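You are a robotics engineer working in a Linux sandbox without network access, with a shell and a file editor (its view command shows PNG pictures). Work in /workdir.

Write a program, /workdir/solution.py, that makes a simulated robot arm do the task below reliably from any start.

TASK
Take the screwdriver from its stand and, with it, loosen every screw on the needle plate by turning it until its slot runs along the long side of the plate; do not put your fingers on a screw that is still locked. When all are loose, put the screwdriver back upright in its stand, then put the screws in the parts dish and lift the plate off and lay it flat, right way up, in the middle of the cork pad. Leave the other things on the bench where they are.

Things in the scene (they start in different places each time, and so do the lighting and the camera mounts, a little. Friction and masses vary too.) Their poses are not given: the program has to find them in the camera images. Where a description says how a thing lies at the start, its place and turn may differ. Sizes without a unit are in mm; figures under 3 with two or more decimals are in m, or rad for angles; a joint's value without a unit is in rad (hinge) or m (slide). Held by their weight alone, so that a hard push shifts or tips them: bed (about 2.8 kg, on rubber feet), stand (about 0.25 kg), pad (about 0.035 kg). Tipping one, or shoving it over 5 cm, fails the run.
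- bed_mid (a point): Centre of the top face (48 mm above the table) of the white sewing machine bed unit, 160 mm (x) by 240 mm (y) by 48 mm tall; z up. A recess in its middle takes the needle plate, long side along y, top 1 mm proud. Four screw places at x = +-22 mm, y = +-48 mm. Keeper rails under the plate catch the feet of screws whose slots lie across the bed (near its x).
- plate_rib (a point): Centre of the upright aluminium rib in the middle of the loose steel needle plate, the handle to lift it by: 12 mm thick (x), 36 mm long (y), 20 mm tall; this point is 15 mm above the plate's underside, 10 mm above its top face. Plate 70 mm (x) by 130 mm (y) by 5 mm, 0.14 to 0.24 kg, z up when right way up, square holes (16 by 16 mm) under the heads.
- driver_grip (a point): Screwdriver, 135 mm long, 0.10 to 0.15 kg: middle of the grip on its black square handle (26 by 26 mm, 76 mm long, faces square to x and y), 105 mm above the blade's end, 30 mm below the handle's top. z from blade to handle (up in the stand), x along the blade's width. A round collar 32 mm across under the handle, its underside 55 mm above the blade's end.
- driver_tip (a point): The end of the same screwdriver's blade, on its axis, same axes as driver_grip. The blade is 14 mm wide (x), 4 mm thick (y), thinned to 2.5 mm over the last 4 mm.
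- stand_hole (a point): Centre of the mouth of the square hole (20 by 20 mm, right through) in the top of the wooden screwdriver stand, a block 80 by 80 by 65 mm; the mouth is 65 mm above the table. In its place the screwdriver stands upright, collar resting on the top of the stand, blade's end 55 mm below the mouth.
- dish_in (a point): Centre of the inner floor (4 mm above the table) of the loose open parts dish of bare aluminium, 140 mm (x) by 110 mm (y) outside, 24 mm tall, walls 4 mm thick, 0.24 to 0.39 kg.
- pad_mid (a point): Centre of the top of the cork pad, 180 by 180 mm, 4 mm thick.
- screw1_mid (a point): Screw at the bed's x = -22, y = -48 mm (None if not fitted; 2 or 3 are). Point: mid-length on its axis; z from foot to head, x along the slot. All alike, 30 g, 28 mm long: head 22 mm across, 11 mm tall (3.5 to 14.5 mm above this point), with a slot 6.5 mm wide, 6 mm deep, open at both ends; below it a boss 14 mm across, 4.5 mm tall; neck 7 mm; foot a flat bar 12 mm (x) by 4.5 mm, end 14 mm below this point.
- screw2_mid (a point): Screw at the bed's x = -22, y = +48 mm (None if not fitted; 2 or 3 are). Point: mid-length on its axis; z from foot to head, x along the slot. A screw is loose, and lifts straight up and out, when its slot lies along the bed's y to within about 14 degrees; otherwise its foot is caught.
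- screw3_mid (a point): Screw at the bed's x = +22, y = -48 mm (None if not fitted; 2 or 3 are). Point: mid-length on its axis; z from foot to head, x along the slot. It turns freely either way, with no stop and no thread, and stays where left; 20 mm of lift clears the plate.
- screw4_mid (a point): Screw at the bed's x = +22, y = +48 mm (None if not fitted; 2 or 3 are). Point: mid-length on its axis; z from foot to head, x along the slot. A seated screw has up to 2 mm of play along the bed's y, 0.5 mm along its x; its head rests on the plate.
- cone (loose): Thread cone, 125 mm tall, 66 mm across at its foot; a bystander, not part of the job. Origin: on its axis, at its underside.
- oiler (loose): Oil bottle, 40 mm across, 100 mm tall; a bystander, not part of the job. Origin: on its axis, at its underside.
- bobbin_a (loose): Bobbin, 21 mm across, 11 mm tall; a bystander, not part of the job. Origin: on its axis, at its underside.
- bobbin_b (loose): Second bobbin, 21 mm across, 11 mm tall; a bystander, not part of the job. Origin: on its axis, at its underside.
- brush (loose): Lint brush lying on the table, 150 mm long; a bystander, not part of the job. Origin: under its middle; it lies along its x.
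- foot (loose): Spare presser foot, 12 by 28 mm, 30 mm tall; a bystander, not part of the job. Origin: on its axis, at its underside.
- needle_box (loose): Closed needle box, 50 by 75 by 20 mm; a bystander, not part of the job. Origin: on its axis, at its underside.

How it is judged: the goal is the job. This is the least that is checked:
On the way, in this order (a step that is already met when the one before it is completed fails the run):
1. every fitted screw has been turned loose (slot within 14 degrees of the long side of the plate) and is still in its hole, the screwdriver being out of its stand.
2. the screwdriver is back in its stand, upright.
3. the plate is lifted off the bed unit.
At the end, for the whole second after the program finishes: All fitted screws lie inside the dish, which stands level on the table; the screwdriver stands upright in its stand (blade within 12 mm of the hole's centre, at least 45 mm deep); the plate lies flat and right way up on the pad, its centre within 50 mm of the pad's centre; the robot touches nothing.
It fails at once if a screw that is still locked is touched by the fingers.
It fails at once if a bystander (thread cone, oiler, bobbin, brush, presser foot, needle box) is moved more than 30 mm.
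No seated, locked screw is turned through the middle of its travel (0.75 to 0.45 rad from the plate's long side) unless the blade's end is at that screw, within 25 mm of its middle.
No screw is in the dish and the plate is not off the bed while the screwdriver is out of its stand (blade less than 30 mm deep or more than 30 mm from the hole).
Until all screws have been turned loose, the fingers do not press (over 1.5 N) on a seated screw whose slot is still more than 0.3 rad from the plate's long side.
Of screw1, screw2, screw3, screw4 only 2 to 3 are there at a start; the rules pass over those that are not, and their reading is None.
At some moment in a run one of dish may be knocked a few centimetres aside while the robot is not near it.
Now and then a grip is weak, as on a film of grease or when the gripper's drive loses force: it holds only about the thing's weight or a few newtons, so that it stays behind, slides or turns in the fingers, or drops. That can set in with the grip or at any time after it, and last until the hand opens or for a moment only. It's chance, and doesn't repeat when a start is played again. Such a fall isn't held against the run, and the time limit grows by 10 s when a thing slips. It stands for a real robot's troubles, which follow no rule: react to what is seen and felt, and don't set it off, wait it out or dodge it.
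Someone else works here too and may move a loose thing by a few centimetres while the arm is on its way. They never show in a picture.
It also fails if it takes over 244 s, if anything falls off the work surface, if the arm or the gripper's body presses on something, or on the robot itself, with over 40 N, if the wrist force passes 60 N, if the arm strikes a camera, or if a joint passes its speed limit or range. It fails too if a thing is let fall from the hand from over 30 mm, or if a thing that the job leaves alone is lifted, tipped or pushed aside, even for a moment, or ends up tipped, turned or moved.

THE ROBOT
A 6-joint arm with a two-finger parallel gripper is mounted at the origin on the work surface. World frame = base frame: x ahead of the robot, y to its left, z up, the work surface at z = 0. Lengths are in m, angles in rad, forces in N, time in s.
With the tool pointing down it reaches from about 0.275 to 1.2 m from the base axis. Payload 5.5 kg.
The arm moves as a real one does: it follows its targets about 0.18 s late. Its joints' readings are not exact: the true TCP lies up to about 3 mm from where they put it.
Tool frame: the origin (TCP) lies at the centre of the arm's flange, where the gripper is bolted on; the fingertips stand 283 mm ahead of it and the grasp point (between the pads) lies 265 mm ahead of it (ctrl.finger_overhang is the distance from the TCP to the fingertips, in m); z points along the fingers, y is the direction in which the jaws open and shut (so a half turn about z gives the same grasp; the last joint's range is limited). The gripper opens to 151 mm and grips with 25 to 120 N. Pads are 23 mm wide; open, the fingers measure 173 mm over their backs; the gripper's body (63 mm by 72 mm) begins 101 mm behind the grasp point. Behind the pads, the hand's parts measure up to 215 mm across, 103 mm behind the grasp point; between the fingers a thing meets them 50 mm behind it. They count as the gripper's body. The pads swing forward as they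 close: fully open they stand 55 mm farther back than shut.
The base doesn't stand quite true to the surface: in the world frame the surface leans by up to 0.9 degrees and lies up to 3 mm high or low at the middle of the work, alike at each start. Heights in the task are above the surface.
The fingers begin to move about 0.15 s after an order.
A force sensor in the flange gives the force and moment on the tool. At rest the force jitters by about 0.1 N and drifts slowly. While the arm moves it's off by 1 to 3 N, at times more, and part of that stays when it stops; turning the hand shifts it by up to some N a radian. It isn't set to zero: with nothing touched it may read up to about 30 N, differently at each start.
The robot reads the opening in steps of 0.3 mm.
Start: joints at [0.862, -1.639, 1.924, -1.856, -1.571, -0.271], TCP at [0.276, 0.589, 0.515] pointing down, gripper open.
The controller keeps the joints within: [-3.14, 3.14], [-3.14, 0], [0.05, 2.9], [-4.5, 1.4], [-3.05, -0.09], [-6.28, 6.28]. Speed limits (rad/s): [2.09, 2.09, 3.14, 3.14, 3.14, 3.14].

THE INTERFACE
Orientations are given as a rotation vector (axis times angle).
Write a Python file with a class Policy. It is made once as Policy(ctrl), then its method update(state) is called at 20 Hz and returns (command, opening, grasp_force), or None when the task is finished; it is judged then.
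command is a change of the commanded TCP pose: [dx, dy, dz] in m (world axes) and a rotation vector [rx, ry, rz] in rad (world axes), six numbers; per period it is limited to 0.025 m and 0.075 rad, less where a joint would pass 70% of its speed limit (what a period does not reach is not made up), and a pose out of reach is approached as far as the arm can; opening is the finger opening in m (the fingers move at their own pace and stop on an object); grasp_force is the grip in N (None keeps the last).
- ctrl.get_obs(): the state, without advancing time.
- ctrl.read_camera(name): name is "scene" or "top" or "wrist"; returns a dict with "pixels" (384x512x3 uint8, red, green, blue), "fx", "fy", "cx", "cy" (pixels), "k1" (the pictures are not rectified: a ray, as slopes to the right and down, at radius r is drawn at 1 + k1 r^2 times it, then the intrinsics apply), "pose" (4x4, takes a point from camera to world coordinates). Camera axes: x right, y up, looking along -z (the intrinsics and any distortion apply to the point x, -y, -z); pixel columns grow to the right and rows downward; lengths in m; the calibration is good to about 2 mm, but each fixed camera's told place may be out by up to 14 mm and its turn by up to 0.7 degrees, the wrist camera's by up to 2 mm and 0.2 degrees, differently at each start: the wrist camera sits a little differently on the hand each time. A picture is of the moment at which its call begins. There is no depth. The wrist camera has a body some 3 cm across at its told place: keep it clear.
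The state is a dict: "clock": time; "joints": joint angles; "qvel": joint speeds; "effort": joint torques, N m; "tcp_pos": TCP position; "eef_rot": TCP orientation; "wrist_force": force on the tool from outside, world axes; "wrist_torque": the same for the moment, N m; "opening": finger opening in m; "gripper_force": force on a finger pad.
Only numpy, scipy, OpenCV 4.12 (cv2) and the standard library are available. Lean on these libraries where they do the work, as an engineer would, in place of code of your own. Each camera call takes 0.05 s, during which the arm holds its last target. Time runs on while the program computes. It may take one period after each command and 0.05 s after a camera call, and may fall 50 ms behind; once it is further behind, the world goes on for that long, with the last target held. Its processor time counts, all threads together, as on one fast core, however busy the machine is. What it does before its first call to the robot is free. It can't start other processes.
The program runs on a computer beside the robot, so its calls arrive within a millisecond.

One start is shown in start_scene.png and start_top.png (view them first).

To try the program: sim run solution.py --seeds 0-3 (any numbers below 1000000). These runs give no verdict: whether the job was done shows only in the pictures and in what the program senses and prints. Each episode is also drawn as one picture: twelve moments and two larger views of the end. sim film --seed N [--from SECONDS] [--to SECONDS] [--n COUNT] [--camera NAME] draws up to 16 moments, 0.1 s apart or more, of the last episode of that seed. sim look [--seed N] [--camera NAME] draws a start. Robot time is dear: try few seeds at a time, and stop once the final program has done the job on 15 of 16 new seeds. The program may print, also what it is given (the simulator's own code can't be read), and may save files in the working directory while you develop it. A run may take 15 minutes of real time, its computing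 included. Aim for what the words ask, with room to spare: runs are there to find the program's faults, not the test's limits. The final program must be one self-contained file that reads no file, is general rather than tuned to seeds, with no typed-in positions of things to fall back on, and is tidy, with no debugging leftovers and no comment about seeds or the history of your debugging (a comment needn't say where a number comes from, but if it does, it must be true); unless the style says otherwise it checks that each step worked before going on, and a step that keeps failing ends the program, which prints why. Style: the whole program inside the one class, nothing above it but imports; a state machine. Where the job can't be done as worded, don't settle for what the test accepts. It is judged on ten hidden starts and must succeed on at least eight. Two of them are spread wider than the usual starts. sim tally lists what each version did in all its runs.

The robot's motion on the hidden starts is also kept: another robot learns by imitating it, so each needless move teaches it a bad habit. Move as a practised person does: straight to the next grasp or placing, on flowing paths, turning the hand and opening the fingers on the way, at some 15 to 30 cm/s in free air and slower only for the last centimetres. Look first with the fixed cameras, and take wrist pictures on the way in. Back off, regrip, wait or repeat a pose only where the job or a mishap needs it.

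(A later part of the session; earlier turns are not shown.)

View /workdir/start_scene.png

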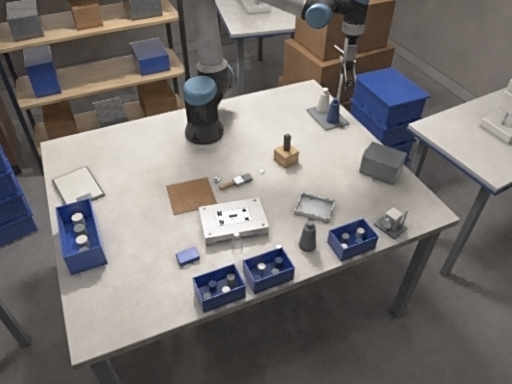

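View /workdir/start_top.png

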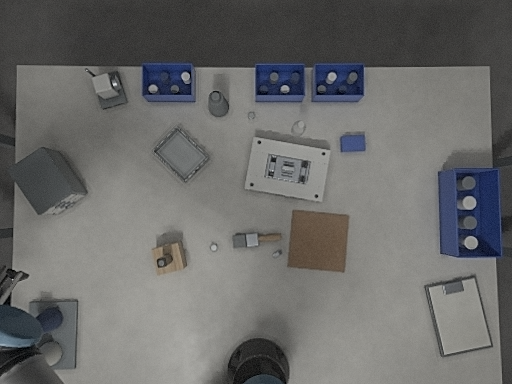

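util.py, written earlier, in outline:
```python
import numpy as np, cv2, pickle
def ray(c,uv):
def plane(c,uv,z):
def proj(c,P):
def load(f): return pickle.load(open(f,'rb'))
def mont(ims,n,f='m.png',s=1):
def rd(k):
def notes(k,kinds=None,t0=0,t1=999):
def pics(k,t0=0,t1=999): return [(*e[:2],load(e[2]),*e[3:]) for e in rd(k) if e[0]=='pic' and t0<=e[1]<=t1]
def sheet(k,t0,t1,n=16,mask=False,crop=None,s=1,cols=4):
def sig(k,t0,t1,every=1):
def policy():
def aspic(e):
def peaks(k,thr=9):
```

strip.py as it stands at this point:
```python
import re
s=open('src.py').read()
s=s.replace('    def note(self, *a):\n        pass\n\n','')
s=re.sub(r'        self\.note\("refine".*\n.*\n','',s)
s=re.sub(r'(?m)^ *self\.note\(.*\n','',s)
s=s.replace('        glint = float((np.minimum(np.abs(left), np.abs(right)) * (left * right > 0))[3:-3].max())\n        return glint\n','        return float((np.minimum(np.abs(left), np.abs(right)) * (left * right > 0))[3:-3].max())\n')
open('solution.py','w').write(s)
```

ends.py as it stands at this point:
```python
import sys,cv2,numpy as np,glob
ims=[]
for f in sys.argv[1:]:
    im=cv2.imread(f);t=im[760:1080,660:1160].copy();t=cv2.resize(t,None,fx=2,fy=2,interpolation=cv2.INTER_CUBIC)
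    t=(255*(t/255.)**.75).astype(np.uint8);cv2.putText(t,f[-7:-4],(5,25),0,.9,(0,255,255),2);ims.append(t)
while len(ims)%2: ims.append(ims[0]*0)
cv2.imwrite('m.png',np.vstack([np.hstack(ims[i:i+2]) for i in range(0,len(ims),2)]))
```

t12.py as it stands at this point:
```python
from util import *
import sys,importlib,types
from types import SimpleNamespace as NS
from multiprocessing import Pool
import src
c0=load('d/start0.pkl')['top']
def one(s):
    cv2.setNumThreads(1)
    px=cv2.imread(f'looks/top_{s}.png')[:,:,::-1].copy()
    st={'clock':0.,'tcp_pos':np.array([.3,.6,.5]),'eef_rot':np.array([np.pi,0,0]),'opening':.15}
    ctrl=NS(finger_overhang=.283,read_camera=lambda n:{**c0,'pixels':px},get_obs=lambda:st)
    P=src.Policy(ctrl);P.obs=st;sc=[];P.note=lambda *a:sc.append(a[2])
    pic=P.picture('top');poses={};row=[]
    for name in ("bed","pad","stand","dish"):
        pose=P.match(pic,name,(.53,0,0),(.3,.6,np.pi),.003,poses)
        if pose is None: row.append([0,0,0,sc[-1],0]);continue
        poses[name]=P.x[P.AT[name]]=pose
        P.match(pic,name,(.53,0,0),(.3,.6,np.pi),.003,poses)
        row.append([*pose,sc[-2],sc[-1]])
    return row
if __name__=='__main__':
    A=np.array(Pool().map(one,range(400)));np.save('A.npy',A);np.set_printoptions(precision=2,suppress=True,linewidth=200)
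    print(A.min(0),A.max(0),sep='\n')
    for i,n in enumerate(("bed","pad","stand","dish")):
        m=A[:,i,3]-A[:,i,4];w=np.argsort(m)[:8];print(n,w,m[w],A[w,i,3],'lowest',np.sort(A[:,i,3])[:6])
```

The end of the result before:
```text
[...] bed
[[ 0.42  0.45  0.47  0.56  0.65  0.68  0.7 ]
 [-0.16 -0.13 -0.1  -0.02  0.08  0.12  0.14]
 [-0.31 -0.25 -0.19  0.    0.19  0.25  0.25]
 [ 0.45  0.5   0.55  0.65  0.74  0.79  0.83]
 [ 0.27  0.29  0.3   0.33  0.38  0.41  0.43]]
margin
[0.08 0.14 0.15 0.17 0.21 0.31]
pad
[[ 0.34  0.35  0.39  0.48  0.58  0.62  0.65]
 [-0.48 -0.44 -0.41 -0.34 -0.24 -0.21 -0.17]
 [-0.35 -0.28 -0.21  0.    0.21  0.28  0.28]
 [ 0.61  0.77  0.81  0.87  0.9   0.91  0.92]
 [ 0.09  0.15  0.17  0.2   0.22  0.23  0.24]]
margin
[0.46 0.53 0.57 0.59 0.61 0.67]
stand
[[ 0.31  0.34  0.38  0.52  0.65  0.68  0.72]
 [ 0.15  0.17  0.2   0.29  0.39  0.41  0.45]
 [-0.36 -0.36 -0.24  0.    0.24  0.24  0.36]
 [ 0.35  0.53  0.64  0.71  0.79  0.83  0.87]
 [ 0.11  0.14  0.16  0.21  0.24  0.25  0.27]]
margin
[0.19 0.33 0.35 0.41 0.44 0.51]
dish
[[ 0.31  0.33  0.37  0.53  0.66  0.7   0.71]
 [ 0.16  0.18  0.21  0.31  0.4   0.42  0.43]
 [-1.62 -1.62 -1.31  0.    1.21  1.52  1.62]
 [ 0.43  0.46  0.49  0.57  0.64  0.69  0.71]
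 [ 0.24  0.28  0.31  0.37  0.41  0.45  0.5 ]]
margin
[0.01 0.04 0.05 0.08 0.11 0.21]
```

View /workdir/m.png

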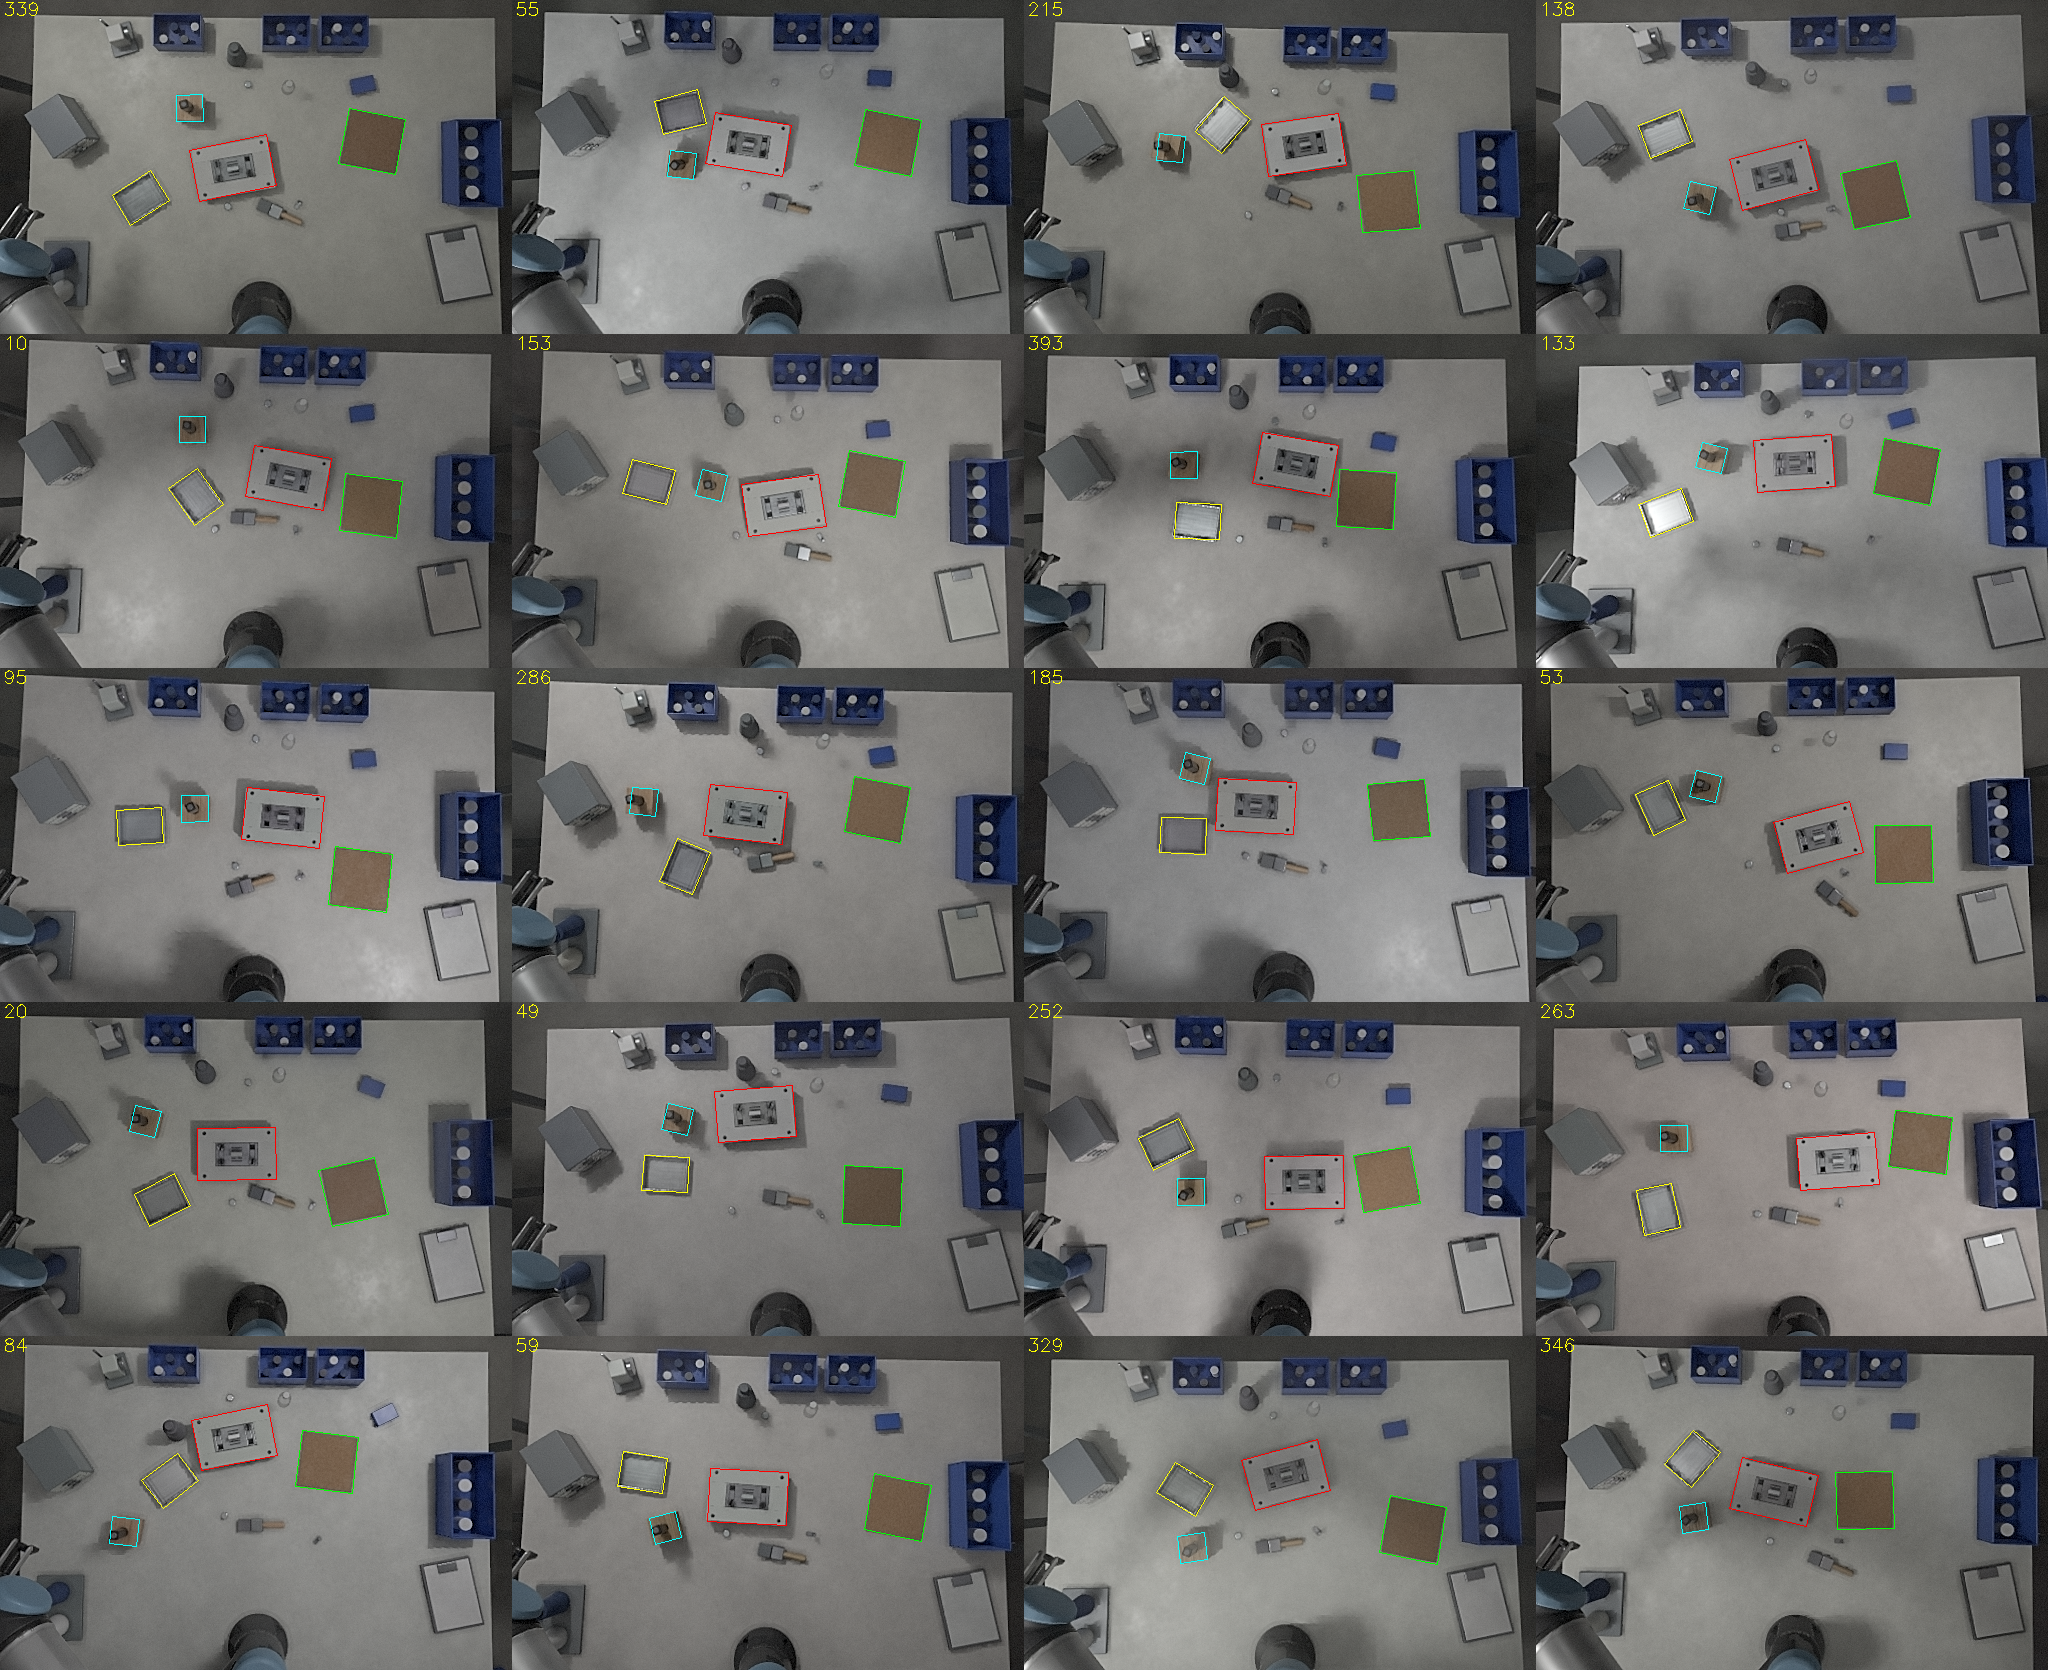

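```bash
cd /workdir && sed -i 's/(0.3, 0.6, np.pi), 0.003/(0.3, 0.54, np.pi), 0.003/' src.py && sed -i 's/(.3,.6,np.pi)/(.3,.54,np.pi)/g' t12.py; python t12.py | tail -4
cat > t14.py <<'E'
from util import *
from types import SimpleNamespace as NS
import src,solution
np.set_printoptions(precision=3,suppress=True,linewidth=200)
R={}
for k in range(23,34):
    E=rd(k);PI={round(e[1],3):e for e in E if e[0]=='pic'};last=None
    for e in E:
        if e[0]=='pic': last=e
        if e[0]=='note' and e[2][0]=='match' and e[2][1] in('bed','dish','plate') and 'wrist' in last[2]:
            n=e[2][1];P=src.Policy(NS(finger_overhang=.2832));P.x=last[3].copy();P.table_mid=[o for o in E if o[0]=='obs'][3][7][9:11].copy();P.support['plate']=.004
            sc=[];P.note=lambda *a:sc.append(a)
            reach,cell={'bed':((.07,.07,.12),.003),'dish':((.075,.075,.5),.003),'plate':((.02,.02,.3),.001)}[n]
            P.match(NS(**load(last[2])),n,P.x[P.AT[n]].copy(),reach,cell)
            R.setdefault(n,[]).append((e[2][2],sc[0][2],np.linalg.norm((sc[0][3]-e[2][3])[:2])))
for n,v in R.items(): print(n,len(v),np.percentile(v,[0,5,50,95,100],axis=0).T,sep='\n')
E
python t14.py
```

```text
bed [339 215  55 138 393  10 223 320] [0.08 0.11 0.13 0.13 0.14 0.14 0.15 0.15] [0.47 0.45 0.47 0.52 0.52 0.46 0.53 0.55] lowest [0.45 0.46 0.47 0.47 0.48 0.48]
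pad [ 71 173  20 217 273 153 288 393] [0.46 0.47 0.47 0.5  0.53 0.55 0.57 0.57] [0.61 0.63 0.68 0.7  0.75 0.74 0.8  0.79] lowest [0.61 0.63 0.68 0.7  0.73 0.73]
stand [329 346 398 221  94 358 116 177] [0.19 0.27 0.32 0.33 0.33 0.34 0.35 0.35] [0.35 0.44 0.47 0.51 0.53 0.48 0.52 0.57] lowest [0.35 0.44 0.47 0.48 0.51 0.52]
dish [ 95 286  53 185  49 252 263  59] [0.01 0.02 0.03 0.03 0.04 0.05 0.05 0.05] [0.44 0.46 0.45 0.44 0.52 0.49 0.5  0.55] lowest [0.43 0.43 0.43 0.44 0.44 0.45]
bed
17
[[0.29  0.298 0.46  0.564 0.62 ]
 [0.52  0.528 0.63  0.736 0.8  ]
 [0.    0.    0.003 0.06  0.062]]
dish
119
[[0.45  0.51  0.61  0.68  0.72 ]
 [0.45  0.51  0.61  0.68  0.72 ]
 [0.    0.    0.    0.    0.004]]
plate
12
[[0.39  0.599 0.83  0.884 0.89 ]
 [0.    0.    0.815 0.874 0.88 ]
 [0.    0.    0.    0.029 0.029]]
```

```bash
cd /workdir && sed -i 's/            R.setdefault/            if np.linalg.norm((sc[0][3]-e[2][3])[:2])>.01 or sc[0][2]<.3: print(k,e[1],e[2],sc[0],last[2])\n            R.setdefault/' t14.py && python t14.py | head -8; python - <<'E'
import t12,src,numpy as np
o=src.Policy.match
def m(s,*a):
    r=o(s,*a)
    if a[1]=='dish': print(r,end=' ')
    return r
src.Policy.match=m
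for s in (95,286,53,185,49): t12.one(s);print()
E
```

```text
26 46.8083 ('match', 'bed', 0.3, array([-0.039,  0.048,  0.   ])) ('match', 'bed', 0.52, array([0., 0., 0.])) /workdir/d/r26_46.76wrist.pkl
28 46.7583 ('match', 'bed', 0.3, array([-0.039,  0.045,  0.   ])) ('match', 'bed', 0.53, array([0., 0., 0.])) /workdir/d/r28_46.71wrist.pkl
29 58.1083 ('match', 'plate', 0.39, array([ 0.001, -0.001,  0.   ])) ('match', 'plate', 0.0, array([-0.02 , -0.02 , -0.264])) /workdir/d/r29_58.06wrist.pkl
29 58.1083 ('match', 'plate', 0.89, array([0.   , 0.001, 0.   ])) ('match', 'plate', 0.0, array([-0.02 , -0.02 , -0.264])) /workdir/d/r29_58.06wrist.pkl
bed
17
[[0.29  0.298 0.46  0.564 0.62 ]
 [0.52  0.528 0.63  0.736 0.8  ]
[0.515      0.372      1.61756915] [0.515 0.399 0.   ] 
[ 0.389       0.27       -0.40439229] [0.362      0.276      1.21317687] 
[0.575      0.42       0.40439229] [ 0.596       0.435      -1.11207879] 
[ 0.485       0.312      -1.61756915] [ 0.503       0.324      -1.61756915] 
[0.473      0.33       1.51647108] [0.458      0.315      1.51647108]
```

```bash
cd /workdir && python strip.py; python -m pyflakes solution.py; sim run solution.py --seeds 1000-1007
```

```text
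seed 1000: ran (42.02 s, 0.47 s of it while the program computed)
  peaks (forces smoothed over 0.04 s; joint_speed as a share of its limit): {'wrist_N': 17.31, 'joint_speed': 0.43}; upsets: ['dish was moved 30 mm at 2.2 s']
seed 1001: ran (44.4 s, 0.45 s of it while the program computed)
  peaks (forces smoothed over 0.04 s; joint_speed as a share of its limit): {'wrist_N': 16.3, 'joint_speed': 0.43}; upsets: ['dish was moved 31 mm at 26.4 s', 'dish knocked at 35.8 s']
seed 1002: ran (58.92 s, 0.52 s of it while the program computed)
  peaks (forces smoothed over 0.04 s; joint_speed as a share of its limit): {'wrist_N': 18.74, 'joint_speed': 0.44}; upsets: ['dish knocked at 44.2 s']
  printed:
    6.0 s: the grip on the screwdriver faltered
seed 1003: ran (60.38 s, 0.58 s of it while the program computed)
  peaks (forces smoothed over 0.04 s; joint_speed as a share of its limit): {'wrist_N': 15.28, 'joint_speed': 0.44}; upsets: ['dish was moved 34 mm at 2.0 s', 'dish knocked at 29.0 s']
  printed:
    50.7 s: the plate slipped from the fingers
seed 1004: ran (45.26 s, 0.46 s of it while the program computed)
  peaks (forces smoothed over 0.04 s; joint_speed as a share of its limit): {'wrist_N': 13.88, 'joint_speed': 0.44}; upsets: ['dish was moved 32 mm at 3.3 s', 'dish knocked at 36.8 s']
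seed 1005: ran (60.67 s, 0.57 s of it while the program computed)
  peaks (forces smoothed over 0.04 s; joint_speed as a share of its limit): {'wrist_N': 15.38, 'joint_speed': 0.43}
seed 1006: ran (46.11 s, 0.51 s of it while the program computed)
  peaks (forces smoothed over 0.04 s; joint_speed as a share of its limit): {'wrist_N': 14.69, 'joint_speed': 0.41}; upsets: ['dish knocked at 21.7 s', 'dish was moved 27 mm at 23.1 s']
seed 1007: ran (56.63 s, 0.53 s of it while the program computed)
  peaks (forces smoothed over 0.04 s; joint_speed as a share of its limit): {'wrist_N': 19.06, 'joint_speed': 0.43}; upsets: ['dish was moved 19 mm at 2.0 s', 'dish knocked at 21.8 s']
seed 1000 drawn, picture: /workdir/pics/film_65_1000.png
seed 1001 drawn, picture: /workdir/pics/film_65_1001.png
seed 1002 drawn, picture: /workdir/pics/film_65_1002.png
seed 1003 drawn, picture: /workdir/pics/film_65_1003.png
seed 1004 drawn, picture: /workdir/pics/film_65_1004.png
seed 1005 drawn, picture: /workdir/pics/film_65_1005.png
seed 1006 drawn, picture: /workdir/pics/film_65_1006.png
seed 1007 drawn, picture: /workdir/pics/film_65_1007.png
8 run
```

```bash
cd /workdir && sed -i 's/f\[-7:-4\]/f[-8:-4]/' ends.py; python ends.py pics/film_65_100[0-3].png; cp m.png m1.png; python ends.py pics/film_65_100[4-7].png; sim run solution.py --seeds 1008-1015
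```

View /workdir/m1.png

View /workdir/m.png

```text
seed 1008: ran (44.23 s, 0.53 s of it while the program computed)
  peaks (forces smoothed over 0.04 s; joint_speed as a share of its limit): {'wrist_N': 17.62, 'joint_speed': 0.43}; upsets: ['dish was moved 19 mm at 2.3 s', 'dish knocked at 20.2 s']
seed 1009: ran (58.98 s, 0.57 s of it while the program computed)
  peaks (forces smoothed over 0.04 s; joint_speed as a share of its limit): {'wrist_N': 17.27, 'joint_speed': 0.44}; upsets: ['dish was moved 32 mm at 2.4 s', 'dish knocked at 49.6 s']
seed 1010: ran (47.9 s, 0.5 s of it while the program computed)
  peaks (forces smoothed over 0.04 s; joint_speed as a share of its limit): {'wrist_N': 17.03, 'joint_speed': 0.44}; upsets: ['dish knocked at 32.0 s']
seed 1011: ran (58.38 s, 0.58 s of it while the program computed)
  peaks (forces smoothed over 0.04 s; joint_speed as a share of its limit): {'wrist_N': 18.85, 'joint_speed': 0.43}; upsets: ['dish was moved 32 mm at 3.1 s', 'dish knocked at 43.4 s']
seed 1012: ran (45.92 s, 0.52 s of it while the program computed)
  peaks (forces smoothed over 0.04 s; joint_speed as a share of its limit): {'wrist_N': 16.46, 'joint_speed': 0.43}; upsets: ['dish knocked at 31.0 s']
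seed 1013: ran (67.03 s, 0.53 s of it while the program computed)
  peaks (forces smoothed over 0.04 s; joint_speed as a share of its limit): {'wrist_N': 18.32, 'joint_speed': 0.43}; upsets: ['dish was moved 30 mm at 3.1 s', 'dish knocked at 21.6 s']
  printed:
    10.3 s: the grip on the screwdriver faltered
    13.0 s: a screw needs a second turn
seed 1014: ran (64.17 s, 0.62 s of it while the program computed)
  peaks (forces smoothed over 0.04 s; joint_speed as a share of its limit): {'wrist_N': 14.77, 'joint_speed': 0.43}; upsets: ['dish knocked at 8.8 s']
  printed:
    53.8 s: the plate slipped from the fingers
seed 1015: ran (46.04 s, 0.49 s of it while the program computed)
  peaks (forces smoothed over 0.04 s; joint_speed as a share of its limit): {'wrist_N': 15.92, 'joint_speed': 0.44}; upsets: ['dish was moved 29 mm at 3.5 s', 'dish knocked at 31.6 s']
seed 1008 drawn, picture: /workdir/pics/film_73_1008.png
seed 1009 drawn, picture: /workdir/pics/film_73_1009.png
seed 1010 drawn, picture: /workdir/pics/film_73_1010.png
seed 1011 drawn, picture: /workdir/pics/film_73_1011.png
seed 1012 drawn, picture: /workdir/pics/film_73_1012.png
seed 1013 drawn, picture: /workdir/pics/film_73_1013.png
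seed 1014 drawn, picture: /workdir/pics/film_73_1014.png
seed 1015 drawn, picture: /workdir/pics/film_73_1015.png
8 run
```

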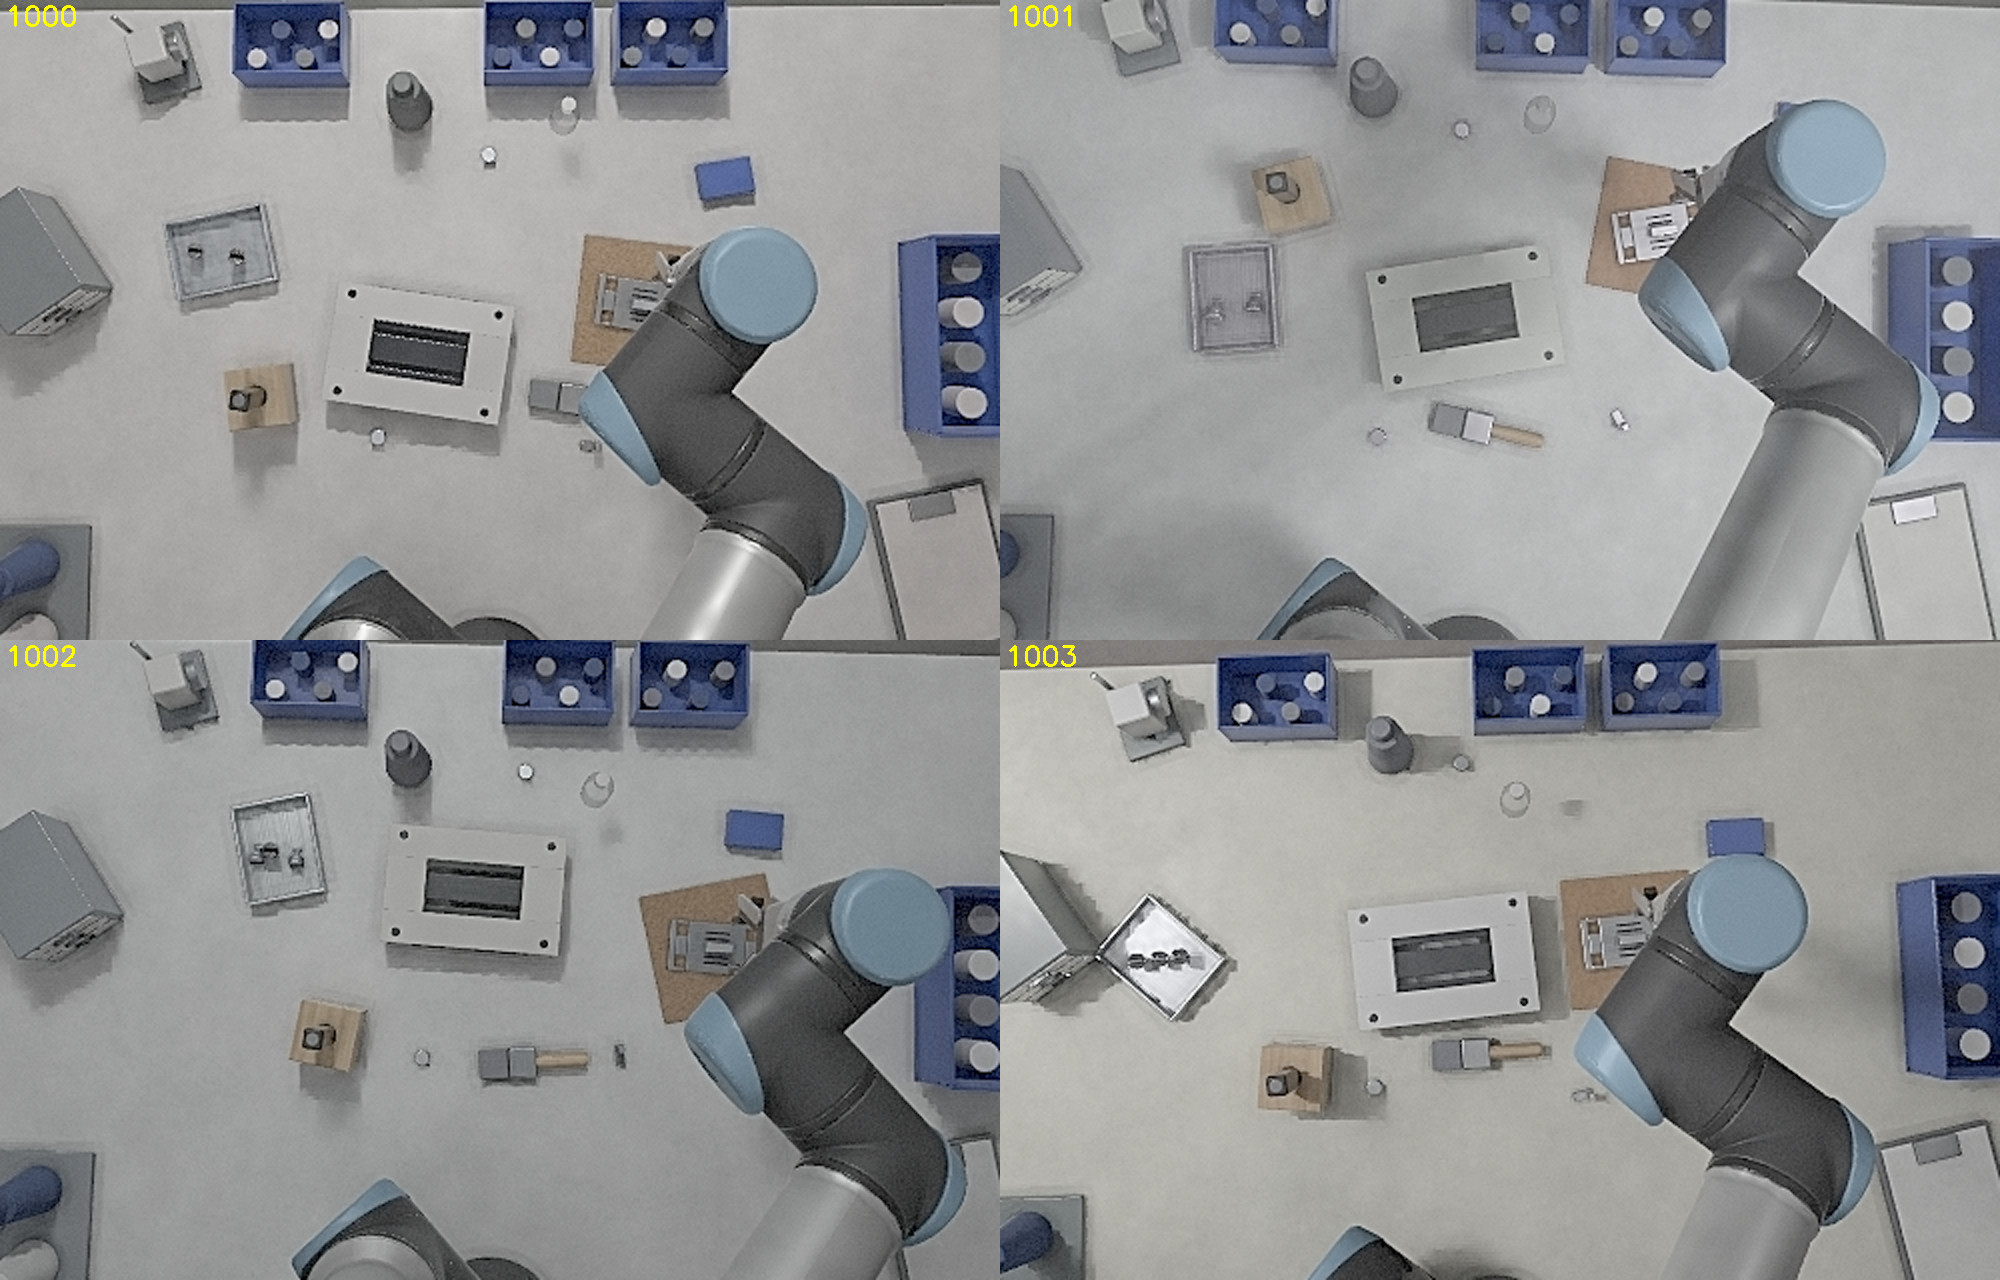

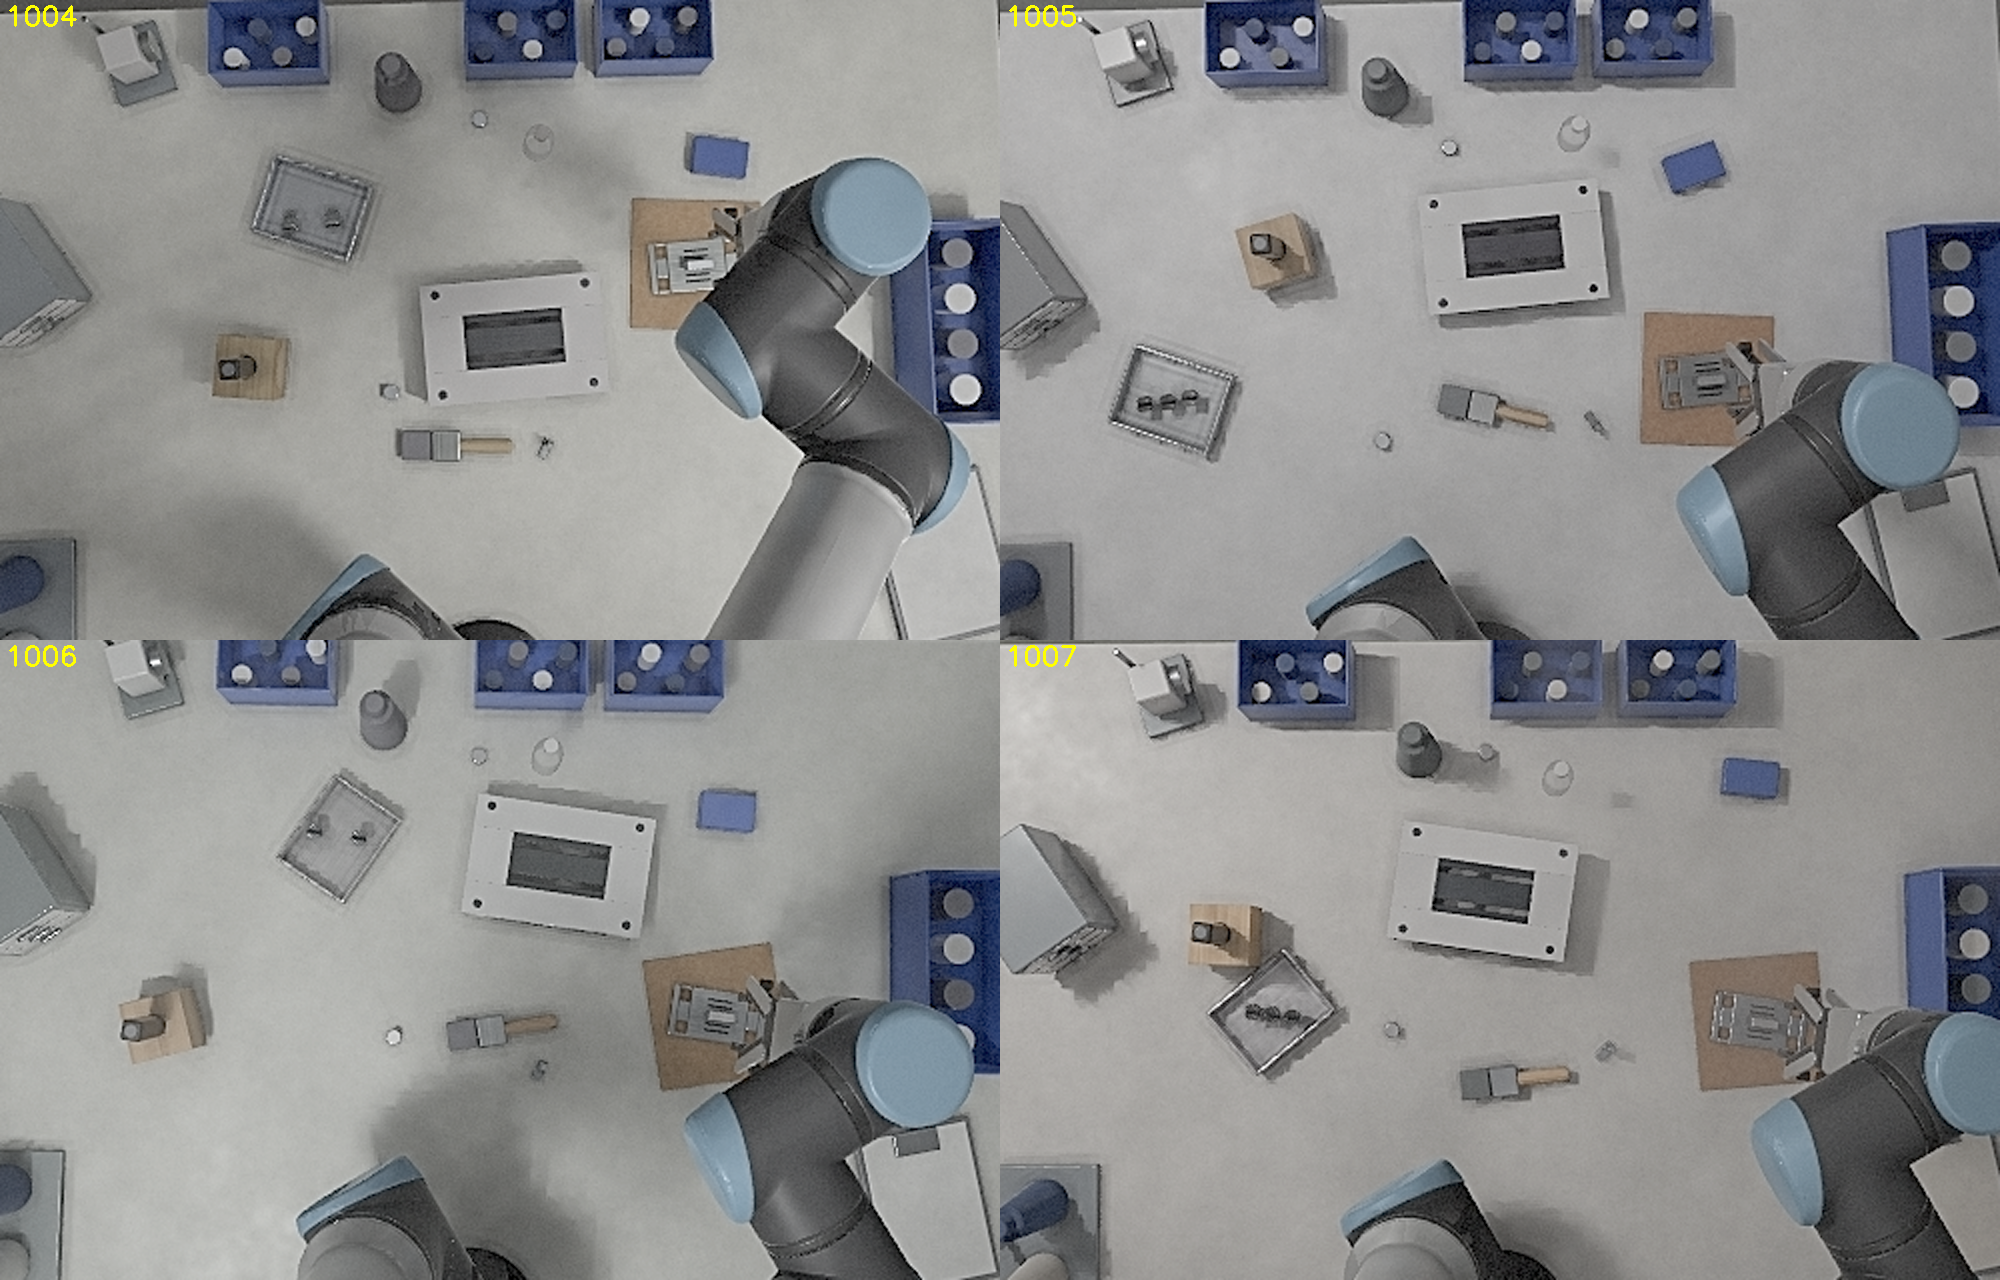

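```bash
cd /workdir && python ends.py pics/film_73_100[89].png pics/film_73_101[01].png; cp m.png m1.png; python ends.py pics/film_73_101[2-5].png; sim tally | tail -7; grep -nE "note|seed|debug|open\(" solution.py; sed -n 1,12p solution.py; wc -l solution.py
```

View /workdir/m1.png

View /workdir/m.png

```text
version 14, dev.py: 4 runs, on seeds 12,15,19-20; peak wrist force 23 N, highest fall 144 mm, largest shift of a thing to be left alone 0 mm
version 15, dev.py: 3 runs, on seeds 12,15,20; peak wrist force 42 N, highest fall 1 mm, largest shift of a thing to be left alone 0 mm
version 16, dev.py: 4 runs, on seeds 21-24; peak wrist force 20 N, highest fall 6 mm, largest shift of a thing to be left alone 0 mm
version 17, solution.py: 8 runs, on seeds 200-207; peak wrist force 20 N, highest fall 1 mm, largest shift of a thing to be left alone 0 mm
version 18, solution.py: 8 runs, on seeds 300-307; peak wrist force 19 N, highest fall 2 mm, largest shift of a thing to be left alone 0 mm
version 19, dev.py: 1 runs, on seeds 302; peak wrist force 4 N, highest fall 0 mm, largest shift of a thing to be left alone 0 mm
version 20, solution.py as it stands: 16 runs, on seeds 1000-1015; peak wrist force 19 N, highest fall 1 mm, largest shift of a thing to be left alone 0 mm
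1320:        """True when two pictures in a row show that the screwdriver has moved in the fingers; notes where to."""
import itertools
from types import SimpleNamespace

import cv2
import numpy as np
from scipy.ndimage import gaussian_filter1d
from scipy.optimize import least_squares
from scipy.spatial.transform import Rotation


class Policy:
    """Loosens the needle plate's screws, clears them into the dish and lays the plate on the pad.
1341 solution.py
```

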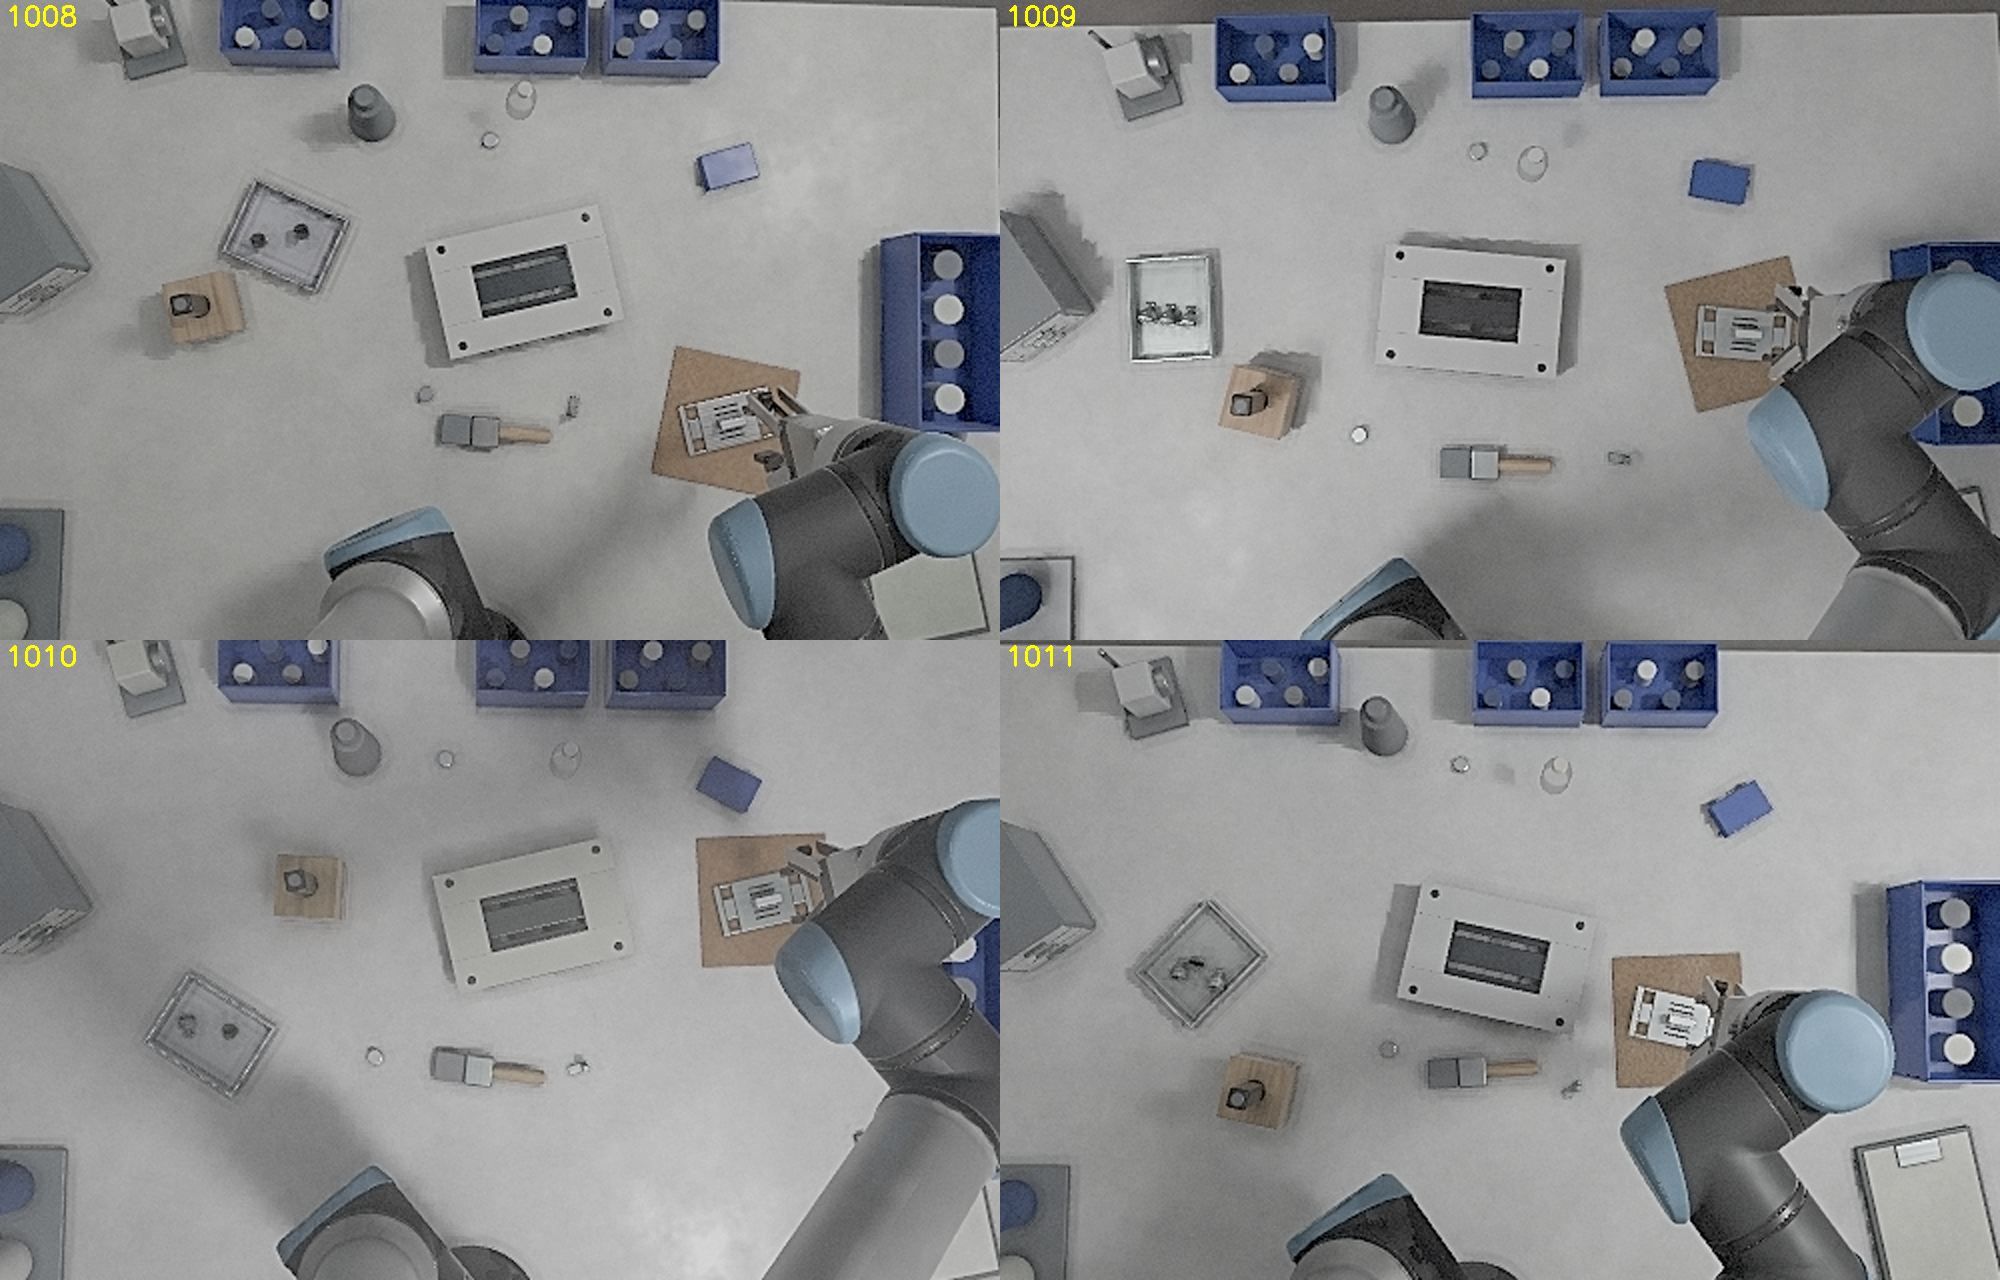

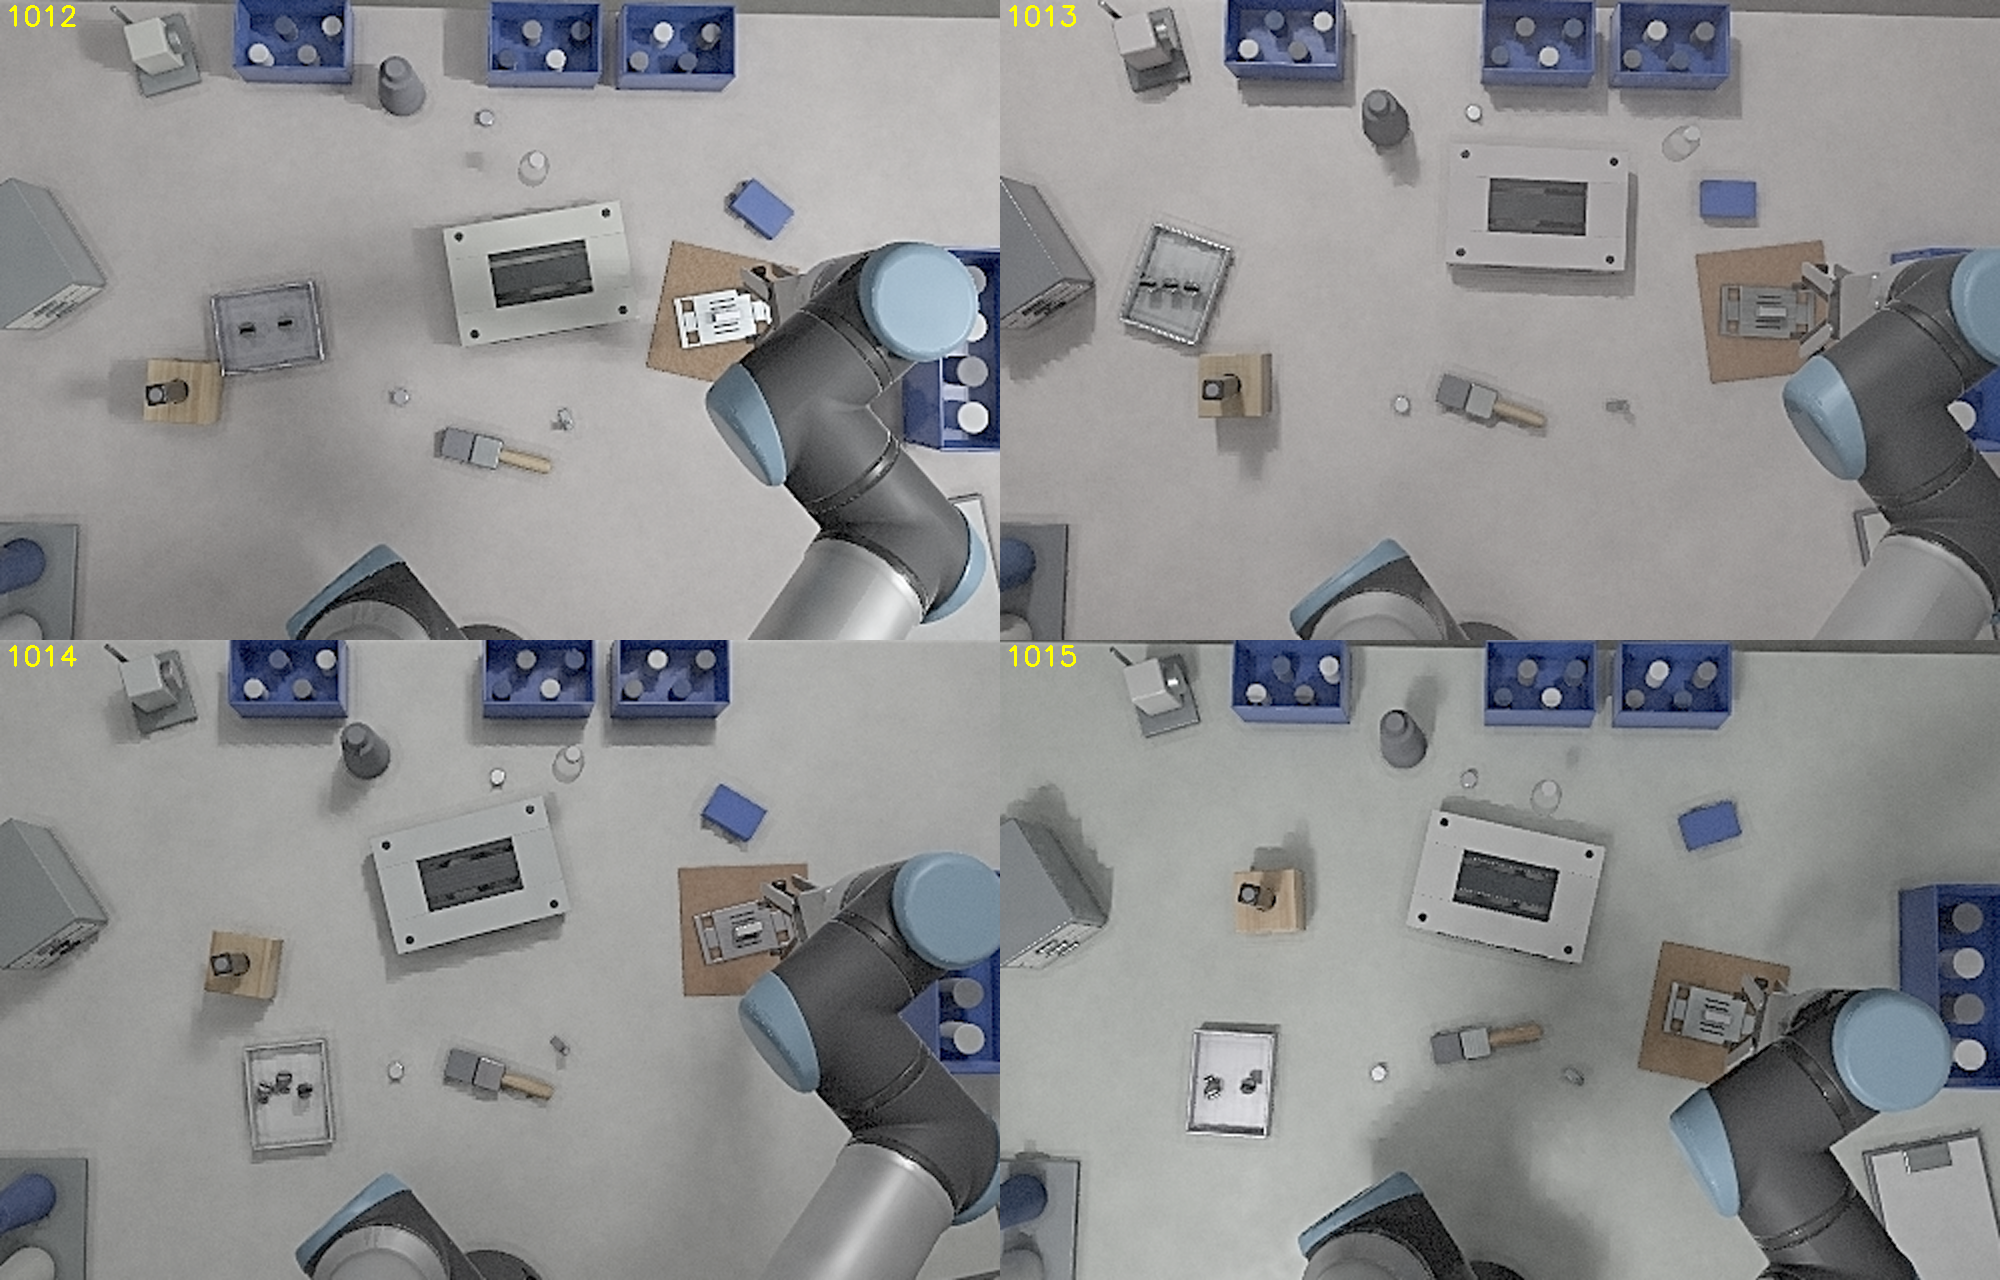

